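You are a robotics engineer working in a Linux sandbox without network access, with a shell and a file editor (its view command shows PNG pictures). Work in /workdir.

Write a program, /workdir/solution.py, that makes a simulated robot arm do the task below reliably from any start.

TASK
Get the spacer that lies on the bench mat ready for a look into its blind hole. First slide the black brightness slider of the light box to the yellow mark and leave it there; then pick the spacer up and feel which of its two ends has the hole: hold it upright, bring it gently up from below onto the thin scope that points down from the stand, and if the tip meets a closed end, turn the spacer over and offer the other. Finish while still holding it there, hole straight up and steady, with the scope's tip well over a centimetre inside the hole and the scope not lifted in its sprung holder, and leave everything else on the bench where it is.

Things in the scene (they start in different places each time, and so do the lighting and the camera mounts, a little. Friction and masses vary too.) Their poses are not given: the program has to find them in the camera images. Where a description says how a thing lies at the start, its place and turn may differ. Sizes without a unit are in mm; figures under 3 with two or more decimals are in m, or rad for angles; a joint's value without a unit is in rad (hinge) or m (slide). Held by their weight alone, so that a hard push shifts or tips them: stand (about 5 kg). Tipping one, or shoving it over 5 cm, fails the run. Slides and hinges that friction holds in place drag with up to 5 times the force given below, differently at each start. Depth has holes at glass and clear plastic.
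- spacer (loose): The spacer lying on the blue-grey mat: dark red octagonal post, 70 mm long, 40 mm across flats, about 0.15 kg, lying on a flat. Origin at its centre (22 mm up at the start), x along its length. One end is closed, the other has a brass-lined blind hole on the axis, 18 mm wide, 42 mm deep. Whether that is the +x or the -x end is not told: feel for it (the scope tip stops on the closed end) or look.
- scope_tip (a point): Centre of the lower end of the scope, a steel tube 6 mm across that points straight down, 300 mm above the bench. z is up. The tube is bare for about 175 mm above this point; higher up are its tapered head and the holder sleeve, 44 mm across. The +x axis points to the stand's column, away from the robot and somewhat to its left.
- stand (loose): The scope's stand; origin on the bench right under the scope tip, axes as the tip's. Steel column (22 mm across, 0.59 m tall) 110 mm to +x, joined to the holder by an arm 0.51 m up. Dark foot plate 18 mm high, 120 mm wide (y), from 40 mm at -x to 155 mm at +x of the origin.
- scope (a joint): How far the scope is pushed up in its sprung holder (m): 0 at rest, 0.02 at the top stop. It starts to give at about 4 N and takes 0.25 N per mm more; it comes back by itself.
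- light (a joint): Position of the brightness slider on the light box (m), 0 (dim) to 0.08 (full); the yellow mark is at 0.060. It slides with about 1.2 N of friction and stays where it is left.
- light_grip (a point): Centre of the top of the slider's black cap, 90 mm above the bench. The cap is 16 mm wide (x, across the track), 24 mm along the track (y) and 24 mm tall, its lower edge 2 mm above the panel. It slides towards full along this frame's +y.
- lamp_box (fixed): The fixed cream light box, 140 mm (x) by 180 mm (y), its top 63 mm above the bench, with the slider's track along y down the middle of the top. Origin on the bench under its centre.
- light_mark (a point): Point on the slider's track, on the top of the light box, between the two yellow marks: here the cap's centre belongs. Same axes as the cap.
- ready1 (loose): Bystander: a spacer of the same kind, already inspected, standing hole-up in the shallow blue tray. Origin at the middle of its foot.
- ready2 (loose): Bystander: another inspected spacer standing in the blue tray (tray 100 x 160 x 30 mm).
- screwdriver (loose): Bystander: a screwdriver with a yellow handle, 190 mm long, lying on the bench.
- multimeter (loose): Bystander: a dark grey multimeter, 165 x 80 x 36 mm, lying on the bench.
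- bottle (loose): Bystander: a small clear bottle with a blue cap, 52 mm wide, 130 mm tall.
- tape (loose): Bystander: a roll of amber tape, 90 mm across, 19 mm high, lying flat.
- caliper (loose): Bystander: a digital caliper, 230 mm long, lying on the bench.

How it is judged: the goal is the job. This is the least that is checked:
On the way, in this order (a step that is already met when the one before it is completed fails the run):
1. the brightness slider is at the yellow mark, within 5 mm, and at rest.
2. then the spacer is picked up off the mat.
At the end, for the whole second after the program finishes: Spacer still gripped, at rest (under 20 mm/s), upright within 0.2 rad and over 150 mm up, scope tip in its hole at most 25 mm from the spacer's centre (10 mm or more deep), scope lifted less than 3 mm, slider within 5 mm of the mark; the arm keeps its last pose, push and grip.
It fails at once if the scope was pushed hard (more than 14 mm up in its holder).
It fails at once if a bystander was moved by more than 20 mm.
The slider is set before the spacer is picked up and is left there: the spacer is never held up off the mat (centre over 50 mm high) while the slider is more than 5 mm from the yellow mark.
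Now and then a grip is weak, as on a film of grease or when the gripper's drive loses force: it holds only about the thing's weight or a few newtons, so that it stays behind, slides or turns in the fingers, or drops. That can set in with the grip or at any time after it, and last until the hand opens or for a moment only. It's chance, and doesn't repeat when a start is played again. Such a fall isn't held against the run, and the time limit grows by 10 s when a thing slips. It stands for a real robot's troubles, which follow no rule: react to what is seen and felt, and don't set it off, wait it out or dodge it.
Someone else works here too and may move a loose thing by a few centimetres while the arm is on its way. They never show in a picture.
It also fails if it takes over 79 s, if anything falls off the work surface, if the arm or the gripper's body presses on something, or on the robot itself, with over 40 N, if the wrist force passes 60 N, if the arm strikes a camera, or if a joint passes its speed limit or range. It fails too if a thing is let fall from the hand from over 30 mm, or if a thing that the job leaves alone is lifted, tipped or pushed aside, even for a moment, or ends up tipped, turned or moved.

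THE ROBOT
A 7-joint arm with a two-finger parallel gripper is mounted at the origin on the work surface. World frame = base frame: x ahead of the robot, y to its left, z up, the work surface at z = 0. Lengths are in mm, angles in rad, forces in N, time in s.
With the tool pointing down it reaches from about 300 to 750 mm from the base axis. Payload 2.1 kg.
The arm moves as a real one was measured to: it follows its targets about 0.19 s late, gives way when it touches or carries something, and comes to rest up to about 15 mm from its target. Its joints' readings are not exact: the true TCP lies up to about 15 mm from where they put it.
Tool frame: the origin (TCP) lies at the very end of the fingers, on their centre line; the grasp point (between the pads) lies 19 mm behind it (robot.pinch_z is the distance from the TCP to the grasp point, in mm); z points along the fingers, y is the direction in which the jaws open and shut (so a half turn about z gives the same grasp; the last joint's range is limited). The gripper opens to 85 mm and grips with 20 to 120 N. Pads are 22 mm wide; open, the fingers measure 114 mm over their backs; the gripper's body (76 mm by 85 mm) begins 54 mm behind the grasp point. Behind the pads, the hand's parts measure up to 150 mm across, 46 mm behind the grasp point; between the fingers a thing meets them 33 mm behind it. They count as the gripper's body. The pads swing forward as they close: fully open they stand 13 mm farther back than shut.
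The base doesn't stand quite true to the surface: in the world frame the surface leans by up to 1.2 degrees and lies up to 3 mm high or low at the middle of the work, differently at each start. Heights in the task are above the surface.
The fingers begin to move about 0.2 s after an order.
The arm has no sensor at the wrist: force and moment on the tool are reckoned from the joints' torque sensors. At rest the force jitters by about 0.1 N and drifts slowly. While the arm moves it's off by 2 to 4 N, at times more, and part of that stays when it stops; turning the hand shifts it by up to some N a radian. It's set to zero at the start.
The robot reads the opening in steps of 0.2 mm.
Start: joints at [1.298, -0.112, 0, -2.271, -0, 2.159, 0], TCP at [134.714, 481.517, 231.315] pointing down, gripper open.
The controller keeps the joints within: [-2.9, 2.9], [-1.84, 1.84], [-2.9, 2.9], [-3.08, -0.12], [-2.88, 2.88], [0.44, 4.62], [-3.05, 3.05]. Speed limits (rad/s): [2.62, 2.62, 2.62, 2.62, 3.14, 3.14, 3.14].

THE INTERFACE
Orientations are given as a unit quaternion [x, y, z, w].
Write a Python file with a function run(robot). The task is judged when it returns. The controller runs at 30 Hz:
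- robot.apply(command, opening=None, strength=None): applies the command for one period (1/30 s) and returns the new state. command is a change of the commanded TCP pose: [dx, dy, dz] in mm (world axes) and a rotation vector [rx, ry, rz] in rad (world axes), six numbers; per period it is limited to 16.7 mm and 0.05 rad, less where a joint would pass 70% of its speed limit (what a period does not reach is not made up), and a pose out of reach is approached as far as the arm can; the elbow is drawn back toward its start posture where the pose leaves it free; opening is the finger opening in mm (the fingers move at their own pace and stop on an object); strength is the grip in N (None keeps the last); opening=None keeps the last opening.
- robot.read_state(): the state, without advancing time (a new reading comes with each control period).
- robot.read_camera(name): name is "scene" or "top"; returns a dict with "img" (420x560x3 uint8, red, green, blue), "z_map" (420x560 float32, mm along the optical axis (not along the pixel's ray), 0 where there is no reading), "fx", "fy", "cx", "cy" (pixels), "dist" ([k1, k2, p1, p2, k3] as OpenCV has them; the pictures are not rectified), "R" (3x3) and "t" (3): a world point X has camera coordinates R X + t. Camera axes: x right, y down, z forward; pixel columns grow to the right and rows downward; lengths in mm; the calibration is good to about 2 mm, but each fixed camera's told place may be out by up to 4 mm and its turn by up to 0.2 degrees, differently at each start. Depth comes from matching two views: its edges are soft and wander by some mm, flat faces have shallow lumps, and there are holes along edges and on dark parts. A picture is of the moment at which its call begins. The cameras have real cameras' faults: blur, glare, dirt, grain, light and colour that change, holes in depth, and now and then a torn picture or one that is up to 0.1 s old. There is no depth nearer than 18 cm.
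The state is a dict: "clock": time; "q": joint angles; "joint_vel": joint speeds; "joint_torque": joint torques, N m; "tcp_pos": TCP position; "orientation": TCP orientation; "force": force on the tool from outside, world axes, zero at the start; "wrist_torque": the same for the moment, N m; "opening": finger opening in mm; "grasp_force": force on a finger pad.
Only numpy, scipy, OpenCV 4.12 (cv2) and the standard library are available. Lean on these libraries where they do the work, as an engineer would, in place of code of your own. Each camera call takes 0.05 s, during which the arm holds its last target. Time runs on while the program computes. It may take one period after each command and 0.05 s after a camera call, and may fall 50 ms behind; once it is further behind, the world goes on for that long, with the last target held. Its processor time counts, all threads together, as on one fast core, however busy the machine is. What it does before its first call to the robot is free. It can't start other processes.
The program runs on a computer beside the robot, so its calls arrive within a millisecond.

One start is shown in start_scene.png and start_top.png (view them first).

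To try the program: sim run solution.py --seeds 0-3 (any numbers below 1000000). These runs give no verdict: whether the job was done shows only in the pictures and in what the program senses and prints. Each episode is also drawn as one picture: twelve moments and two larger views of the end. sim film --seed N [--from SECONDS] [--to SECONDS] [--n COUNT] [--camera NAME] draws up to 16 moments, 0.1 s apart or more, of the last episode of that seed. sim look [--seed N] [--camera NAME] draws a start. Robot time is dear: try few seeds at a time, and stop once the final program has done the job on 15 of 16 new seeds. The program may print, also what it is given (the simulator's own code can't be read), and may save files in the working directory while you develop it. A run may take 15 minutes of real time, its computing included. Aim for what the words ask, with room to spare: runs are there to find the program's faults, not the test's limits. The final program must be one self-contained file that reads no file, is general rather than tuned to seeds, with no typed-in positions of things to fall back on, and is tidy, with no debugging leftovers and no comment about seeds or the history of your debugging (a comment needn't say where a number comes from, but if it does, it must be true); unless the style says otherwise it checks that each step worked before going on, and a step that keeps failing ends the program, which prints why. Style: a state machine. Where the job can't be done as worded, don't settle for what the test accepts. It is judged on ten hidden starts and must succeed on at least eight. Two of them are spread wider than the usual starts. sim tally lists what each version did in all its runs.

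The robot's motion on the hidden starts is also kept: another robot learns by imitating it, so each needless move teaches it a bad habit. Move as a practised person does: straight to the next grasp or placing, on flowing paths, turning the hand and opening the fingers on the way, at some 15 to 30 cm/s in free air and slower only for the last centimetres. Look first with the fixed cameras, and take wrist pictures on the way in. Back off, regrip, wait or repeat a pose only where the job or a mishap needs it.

View /workdir/start_scene.png

View /workdir/start_top.png

```bash
cd /workdir; ls -la; sim --help; sim run --help; sim film --help; sim look --help; nproc; python3 -c "import matplotlib; print(matplotlib.__version__)"
```

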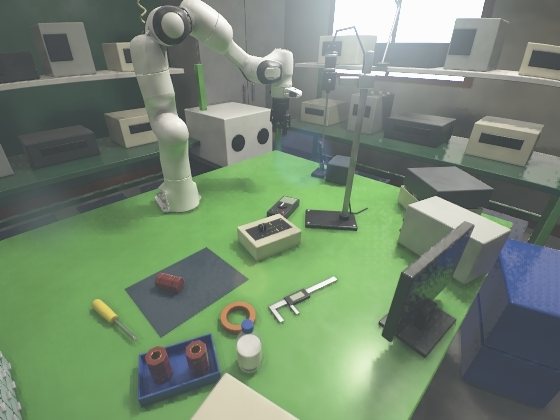

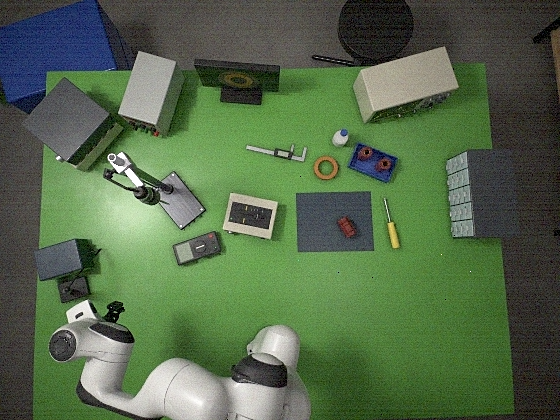

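```text
total 780
drwxr-xr-x  3 agent agent   4096 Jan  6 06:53 .
drwxr-xr-x 23 root  root    4096 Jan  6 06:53 ..
drwxr-xr-x  2 agent agent   4096 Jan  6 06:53 pics
-rw-r--r--  1 agent agent 263937 Jan  1  1970 start_scene.png
-rw-r--r--  1 agent agent 518078 Jan  1  1970 start_top.png
usage: sim [-h] {run,look,film,tally} ...

positional arguments:
  {run,look,film,tally}

options:
  -h, --help            show this help message and exit
usage: sim run [-h] [--seeds SEEDS] [--film] program

positional arguments:
  program

options:
  -h, --help     show this help message and exit
  --seeds SEEDS
  --film
usage: sim film [-h] [--seed SEED] [--from START] [--to STOP] [--n N]
                [--camera CAMERA]

options:
  -h, --help       show this help message and exit
  --seed SEED
  --from START
  --to STOP
  --n N
  --camera CAMERA
usage: sim look [-h] [--seed SEED] [--camera CAMERA]

options:
  -h, --help       show this help message and exit
  --seed SEED
  --camera CAMERA
4
Traceback (most recent call last):
  File "<string>", line 1, in <module>
    import matplotlib; print(matplotlib.__version__)
    ^^^^^^^^^^^^^^^^^
ModuleNotFoundError: No module named 'matplotlib'
```

```bash
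cd /workdir; mkdir -p data; cat > cap.py <<'E'
import numpy as np, pickle, time, os
def run(robot):
    s=robot.read_state()
    d={'state':s,'scene':[],'top':[]}
    for i in range(4):
        for c in ('scene','top'):
            d[c].append(robot.read_camera(c))
    print(s, robot.pinch_z, [a for a in dir(robot) if not a.startswith('_')])
    n=len([f for f in os.listdir('/workdir/data') if f.startswith('cap')])
    pickle.dump(d,open('/workdir/data/cap%d.pkl'%n,'wb'))
    for c in ('scene','top'):
        print({k:v for k,v in d[c][0].items() if k not in('img','z_map')})
E
sim run cap.py --seeds 0-7; ls data pics
```

```text
seed 0: ran (1.7 s)
  peaks (forces smoothed over 0.04 s; joint_speed as a share of its limit): {'wrist_N': 0.04, 'joint_speed': 0.0}
  printed:
    {'clock': 0.0, 'q': array([ 1.29799799e+00, -1.12603843e-01,  3.79219901e-06, -2.27208809e+00,
            2.64427594e-07,  2.15890116e+00,  4.06410360e-06]), 'joint_vel': array([-3.86736536e-03, -1.17614039e-03, -3.03564705e-03, -5.75973517e-05,
            1.65189902e-03,  5.96250503e-03,  4.89231054e-04]), 'joint_torque': array([ -0.12659725, -27.09209878,  -0.1867267 ,  22.74274861,
             0.65201423,   2.36513109,   0.05070188]), 'tcp_pos': array([134.57105291, 481.00759555, 231.20665217]), 'orientation': array([ 7.96689295e-01,  6.04389016e-01, -2.32203908e-04,  1.76286761e-04]), 'force': array([0., 0., 0.]), 'wrist_torque': array([-0.00219739, -0.00142136, -0.00330523]), 'grasp_force': 0.0, 'opening': 85.47} 18.700000000000003 ['MotionError', 'apply', 'pinch_z', 'read_camera', 'read_state']
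    {'fx': 283.78, 'fy': 282.61625000000004, 'cx': 263.12875, 'cy': 215.7475, 'dist': array([ 0.023, -0.038,  0.   ,  0.   ,  0.   ]), 'R': array([[ 0.70218722,  0.71192748,  0.00961143],
           [ 0.37549836, -0.35882413, -0.85454445],
           [-0.60492486,  0.60365927, -0.51928932]]), 't': array([-355.75415437,  -43.72929465, 1255.33045847])}
    {'fx': 424.375, 'fy': 424.375, 'cx': 271.625, 'cy': 191.5625, 'dist': array([ 0.16, -0.22,  0.  ,  0.  ,  0.  ]), 'R': array([[-0.00590587, -0.99993479, -0.00977436],
           [-0.99017511,  0.00721327, -0.13964678],
           [ 0.13970818,  0.00885359, -0.99015314]]), 't': array([ -20.8646799 ,  547.87186246, 1524.57332368])}
seed 1: ran (1.7 s)
  peaks (forces smoothed over 0.04 s; joint_speed as a share of its limit): {'wrist_N': 0.04, 'joint_speed': 0.0}
  printed:
    {'clock': 0.0, 'q': array([ 1.29800048e+00, -1.12591793e-01,  5.24935378e-07, -2.27208181e+00,
            7.10133497e-07,  2.15892309e+00, -9.97738008e-07]), 'joint_vel': array([-0.00316627, -0.00026568,  0.00386583,  0.00313444,  0.0022373 ,
            0.00300076,  0.00130353]), 'joint_torque': array([ -0.4634388 , -26.64080165,  -0.54563415,  22.9290081 ,
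             0.68643761,   2.41251044,   0.04963139]), 'tcp_pos': array([134.57334829, 481.01483795, 231.20540501]), 'orientation': array([ 7.96688071e-01,  6.04390633e-01, -2.25990333e-04,  1.71108813e-04]), 'force': array([0., 0., 0.]), 'wrist_torque': array([ 0.00326163, -0.00746247,  0.00220785]), 'grasp_force': 0.0, 'opening': 85.47} 18.700000000000003 ['MotionError', 'apply', 'pinch_z', 'read_camera', 'read_state']
    {'fx': 283.78, 'fy': 282.61625000000004, 'cx': 263.12875, 'cy': 215.7475, 'dist': array([ 0.023, -0.038,  0.   ,  0.   ,  0.   ]), 'R': array([[ 0.71852735,  0.69546431, -0.00691629],
           [ 0.32581622, -0.34537334, -0.8800915 ],
           [-0.61446093,  0.63011637, -0.47475375]]), 't': array([-367.9616976 ,  -14.65024404, 1250.18676911])}
    {'fx': 424.375, 'fy': 424.375, 'cx': 271.625, 'cy': 191.5625, 'dist': array([ 0.16, -0.22,  0.  ,  0.  ,  0.  ]), 'R': array([[-2.04140647e-02, -9.99791436e-01, -5.91526775e-04],
           [-9.91370954e-01,  2.03187525e-02, -1.29502042e-01],
           [ 1.29487052e-01, -2.05724061e-03, -9.91578979e-01]]), 't': array([-1.51106937e+00,  5.45262932e+02,  1.55214829e+03])}
seed 2: ran (1.7 s)
  peaks (forces smoothed over 0.04 s; joint_speed as a share of its limit): {'wrist_N': 0.04, 'joint_speed': 0.0}
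  printed:
    {'clock': 0.0, 'q': array([ 1.29800350e+00, -1.12603826e-01,  2.01837240e-06, -2.27209050e+00,
           -2.04295958e-06,  2.15890567e+00,  5.15411518e-07]), 'joint_vel': array([ 0.00222667,  0.00139802,  0.00238645, -0.00237982,  0.00181103,
            0.00094848,  0.00037242]), 'joint_torque': array([-4.45283036e-02, -2.71828060e+01, -1.31308399e-01,  2.27080324e+01,
            6.60909314e-01,  2.35961866e+00,  1.29314052e-02]), 'tcp_pos': array([134.56970466, 481.00821693, 231.2059456 ]), 'orientation': array([ 7.96686703e-01,  6.04392432e-01, -2.30858791e-04,  1.76345841e-04]), 'force': array([0., 0., 0.]), 'wrist_torque': array([ 0.00082143,  0.00428546, -0.00233402]), 'grasp_force': 0.0, 'opening': 85.47} 18.700000000000003 ['MotionError', 'apply', 'pinch_z', 'read_camera', 'read_state']
    {'fx': 283.78, 'fy': 282.61625000000004, 'cx': 263.12875, 'cy': 215.7475, 'dist': array([ 0.023, -0.038,  0.   ,  0.   ,  0.   ]), 'R': array([[ 0.69337488,  0.72048295, -0.01164411],
           [ 0.36505315, -0.36515856, -0.85638509],
           [-0.62126281,  0.58954519, -0.51620635]]), 't': array([-344.3040878,  -53.2354787, 1262.6502403])}
    {'fx': 424.375, 'fy': 424.375, 'cx': 271.625, 'cy': 191.5625, 'dist': array([ 0.16, -0.22,  0.  ,  0.  ,  0.  ]), 'R': array([[ 0.01233843, -0.99988366,  0.00896858],
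           [-0.9892167 , -0.01351488, -0.14583437],
           [ 0.14593862, -0.0070725 , -0.98926837]]), 't': array([ -34.42602008,  547.91489295, 1546.44321469])}
seed 3: ran (1.7 s)
  peaks (forces smoothed over 0.04 s; joint_speed as a share of its limit): {'wrist_N': 0.05, 'joint_speed': 0.0}
  printed:
    {'clock': 0.0, 'q': array([ 1.29799915e+00, -1.12601943e-01, -7.71696234e-05, -2.27208719e+00,
            3.95679386e-06,  2.15890378e+00,  1.50920023e-06]), 'joint_vel': array([ 0.00058784,  0.00187544, -0.00083948, -0.00226725, -0.0003939 ,
           -0.00157718, -0.00053722]), 'joint_torque': array([  0.47915666, -27.0775924 ,   0.42190097,  22.70458121,
             0.66737663,   2.38533737,   0.05575123]), 'tcp_pos': array([134.60789433, 480.99824674, 231.20634127]), 'orientation': array([ 7.96713102e-01,  6.04357632e-01, -2.35242783e-04,  1.70940189e-04]), 'force': array([0., 0., 0.]), 'wrist_torque': array([-0.00217076, -0.00301775, -0.00461466]), 'grasp_force': 0.0, 'opening': 85.47} 18.700000000000003 ['MotionError', 'apply', 'pinch_z', 'read_camera', 'read_state']
    {'fx': 283.78, 'fy': 282.61625000000004, 'cx': 263.12875, 'cy': 215.7475, 'dist': array([ 0.023, -0.038,  0.   ,  0.   ,  0.   ]), 'R': array([[ 0.69849043,  0.7155084 ,  0.0126033 ],
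           [ 0.38548104, -0.36135765, -0.84901415],
           [-0.60292246,  0.59788659, -0.52821978]]), 't': array([-350.51340227,  -66.52816789, 1262.65684356])}
    {'fx': 424.375, 'fy': 424.375, 'cx': 271.625, 'cy': 191.5625, 'dist': array([ 0.16, -0.22,  0.  ,  0.  ,  0.  ]), 'R': array([[ 0.02336399, -0.99966413, -0.01121382],
           [-0.99005586, -0.02158007, -0.13900971],
           [ 0.13872102,  0.01435013, -0.99022753]]), 't': array([  -8.23536737,  524.34897877, 1546.3525737 ])}
seed 4: ran (1.7 s)
  peaks (forces smoothed over 0.04 s; joint_speed as a share of its limit): {'wrist_N': 0.04, 'joint_speed': 0.0}
  printed:
    {'clock': 0.0, 'q': array([ 1.29800084e+00, -1.12590397e-01,  1.33386656e-06, -2.27207659e+00,
            1.01703794e-06,  2.15892189e+00, -3.63591262e-06]), 'joint_vel': array([-0.0010891 , -0.00175355, -0.0017759 ,  0.0007203 ,  0.00149223,
           -0.00075324, -0.00018545]), 'joint_torque': array([-3.14507479e-01, -2.66765059e+01, -4.38186246e-01,  2.29042576e+01,
            6.50280109e-01,  2.44946207e+00,  3.59739624e-03]), 'tcp_pos': array([134.57320792, 481.01668271, 231.20696634]), 'orientation': array([ 7.96686971e-01,  6.04392083e-01, -2.24996990e-04,  1.70251794e-04]), 'force': array([0., 0., 0.]), 'wrist_torque': array([ 0.00857135, -0.0061563 ,  0.00920465]), 'grasp_force': 0.0, 'opening': 85.47} 18.700000000000003 ['MotionError', 'apply', 'pinch_z', 'read_camera', 'read_state']
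    {'fx': 283.78, 'fy': 282.61625000000004, 'cx': 263.12875, 'cy': 215.7475, 'dist': array([ 0.023, -0.038,  0.   ,  0.   ,  0.   ]), 'R': array([[ 0.68966013,  0.72375904, -0.02327586],
           [ 0.34138164, -0.35330882, -0.87099452],
           [-0.63861372,  0.59274424, -0.49074106]]), 't': array([-348.95981145,   -4.76829693, 1261.55845809])}
    {'fx': 424.375, 'fy': 424.375, 'cx': 271.625, 'cy': 191.5625, 'dist': array([ 0.16, -0.22,  0.  ,  0.  ,  0.  ]), 'R': array([[ 0.01437656, -0.99985282, -0.00936226],
           [-0.99028603, -0.01294268, -0.13844155],
           [ 0.1383    ,  0.01126162, -0.99032635]]), 't': array([  -7.20133674,  553.92882492, 1552.26290979])}
seed 5: ran (1.7 s)
  peaks (forces smoothed over 0.04 s; joint_speed as a share of its limit): {'wrist_N': 0.06, 'joint_speed': 0.0}
  printed:
    {'clock': 0.0, 'q': array([ 1.29800167e+00, -1.12608411e-01,  5.86436621e-07, -2.27209639e+00,
            1.53970842e-06,  2.15889800e+00, -4.34272149e-06]), 'joint_vel': array([-0.00180242, -0.00362924,  0.00092599, -0.00049843,  0.0013679 ,
           -0.00456583, -0.00213113]), 'joint_torque': array([ -0.14054812, -27.27319854,  -0.22763045,  22.63942788,
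             0.63516886,   2.34673458,   0.0653585 ]), 'tcp_pos': array([134.56948957, 481.00392813, 231.20489291]), 'orientation': array([ 7.96686819e-01,  6.04392278e-01, -2.35383596e-04,  1.77805669e-04]), 'force': array([0., 0., 0.]), 'wrist_torque': array([-0.00072438,  0.00193893,  0.00310812]), 'grasp_force': 0.0, 'opening': 85.47} 18.700000000000003 ['MotionError', 'apply', 'pinch_z', 'read_camera', 'read_state']
    {'fx': 283.78, 'fy': 282.61625000000004, 'cx': 263.12875, 'cy': 215.7475, 'dist': array([ 0.023, -0.038,  0.   ,  0.   ,  0.   ]), 'R': array([[ 0.71015409,  0.70344858,  0.02900448],
           [ 0.3663106 , -0.33399318, -0.86848437],
           [-0.6012468 ,  0.62738238, -0.4948673 ]]), 't': array([-371.25122508,  -36.90147344, 1253.94361862])}
    {'fx': 424.375, 'fy': 424.375, 'cx': 271.625, 'cy': 191.5625, 'dist': array([ 0.16, -0.22,  0.  ,  0.  ,  0.  ]), 'R': array([[-0.01471041, -0.99988329, -0.00412461],
           [-0.99074347,  0.01513243, -0.13490141],
           [ 0.13494808,  0.00210197, -0.99085044]]), 't': array([ -15.34251272,  536.90774456, 1537.55297832])}
seed 6: ran (1.7 s)
  peaks (forces smoothed over 0.04 s; joint_speed as a share of its limit): {'wrist_N': 0.05, 'joint_speed': 0.0}
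  printed:
    {'clock': 0.0, 'q': array([ 1.29799766e+00, -1.12598020e-01,  4.36978626e-07, -2.27208411e+00,
           -2.75533933e-06,  2.15892013e+00, -5.31170174e-07]), 'joint_vel': array([ 0.00023817, -0.00191286, -0.00121029,  0.00119793,  0.0006979 ,
           -0.00094575,  0.000133  ]), 'joint_torque': array([-3.96112954e-01, -2.67724271e+01, -5.26841422e-01,  2.28486882e+01,
            6.24232781e-01,  2.40904160e+00,  2.54110074e-02]), 'tcp_pos': array([134.57504044, 481.01314231, 231.20721079]), 'orientation': array([ 7.96688507e-01,  6.04390059e-01, -2.24740959e-04,  1.71963527e-04]), 'force': array([0., 0., 0.]), 'wrist_torque': array([0.00377091, 0.00137228, 0.00174897]), 'grasp_force': 0.0, 'opening': 85.47} 18.700000000000003 ['MotionError', 'apply', 'pinch_z', 'read_camera', 'read_state']
    {'fx': 283.78, 'fy': 282.61625000000004, 'cx': 263.12875, 'cy': 215.7475, 'dist': array([ 0.023, -0.038,  0.   ,  0.   ,  0.   ]), 'R': array([[ 0.71320146,  0.70095038, -0.00349947],
           [ 0.34724739, -0.35764447, -0.86689658],
           [-0.60890306,  0.61705672, -0.49847575]]), 't': array([-368.70164288,  -20.43650558, 1257.21789312])}
    {'fx': 424.375, 'fy': 424.375, 'cx': 271.625, 'cy': 191.5625, 'dist': array([ 0.16, -0.22,  0.  ,  0.  ,  0.  ]), 'R': array([[ 0.00963364, -0.99994854, -0.00317898],
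           [-0.99364811, -0.00921639, -0.11215388],
           [ 0.11211881,  0.00423923, -0.99368577]]), 't': array([ -29.78894038,  551.21349719, 1550.20505647])}
seed 7: ran (1.7 s)
  peaks (forces smoothed over 0.04 s; joint_speed as a share of its limit): {'wrist_N': 0.04, 'joint_speed': 0.0}
  printed:
    {'clock': 0.0, 'q': array([ 1.29799864e+00, -1.12606253e-01, -1.55643603e-05, -2.27209772e+00,
            1.04963197e-06,  2.15889725e+00, -4.39174985e-07]), 'joint_vel': array([ 4.64963024e-05,  5.28936019e-04,  3.16115322e-03, -2.16086175e-03,
            1.32473645e-03,  1.80615841e-03, -1.38943421e-03]), 'joint_torque': array([ 1.66238891e-01, -2.73036443e+01, -3.08025025e-04,  2.27107224e+01,
            6.41322481e-01,  2.31110363e+00,  5.32392352e-02]), 'tcp_pos': array([134.57830529, 481.00043176, 231.20315061]), 'orientation': array([ 7.96693679e-01,  6.04383234e-01, -2.37494904e-04,  1.78521392e-04]), 'force': array([0., 0., 0.]), 'wrist_torque': array([-0.00460305,  0.0030826 ,  0.00835095]), 'grasp_force': 0.0, 'opening': 85.47} 18.700000000000003 ['MotionError', 'apply', 'pinch_z', 'read_camera', 'read_state']
    {'fx': 283.78, 'fy': 282.61625000000004, 'cx': 263.12875, 'cy': 215.7475, 'dist': array([ 0.023, -0.038,  0.   ,  0.   ,  0.   ]), 'R': array([[ 0.72712741,  0.68645536, -0.00804719],
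           [ 0.33337139, -0.36332202, -0.86997737],
           [-0.60012435,  0.62990169, -0.49302598]]), 't': array([-361.12224782,  -27.46420852, 1234.79696608])}
    {'fx': 424.375, 'fy': 424.375, 'cx': 271.625, 'cy': 191.5625, 'dist': array([ 0.16, -0.22,  0.  ,  0.  ,  0.  ]), 'R': array([[ 0.02793513, -0.99928148, -0.02561548],
           [-0.98687718, -0.02349324, -0.15975453],
           [ 0.15903795,  0.0297421 , -0.98682437]]), 't': array([ -12.35954717,  546.34129587, 1521.01640709])}
8 run
data:
cap0.pkl
cap1.pkl
cap2.pkl
cap3.pkl
cap4.pkl
cap5.pkl
cap6.pkl
cap7.pkl

pics:
```

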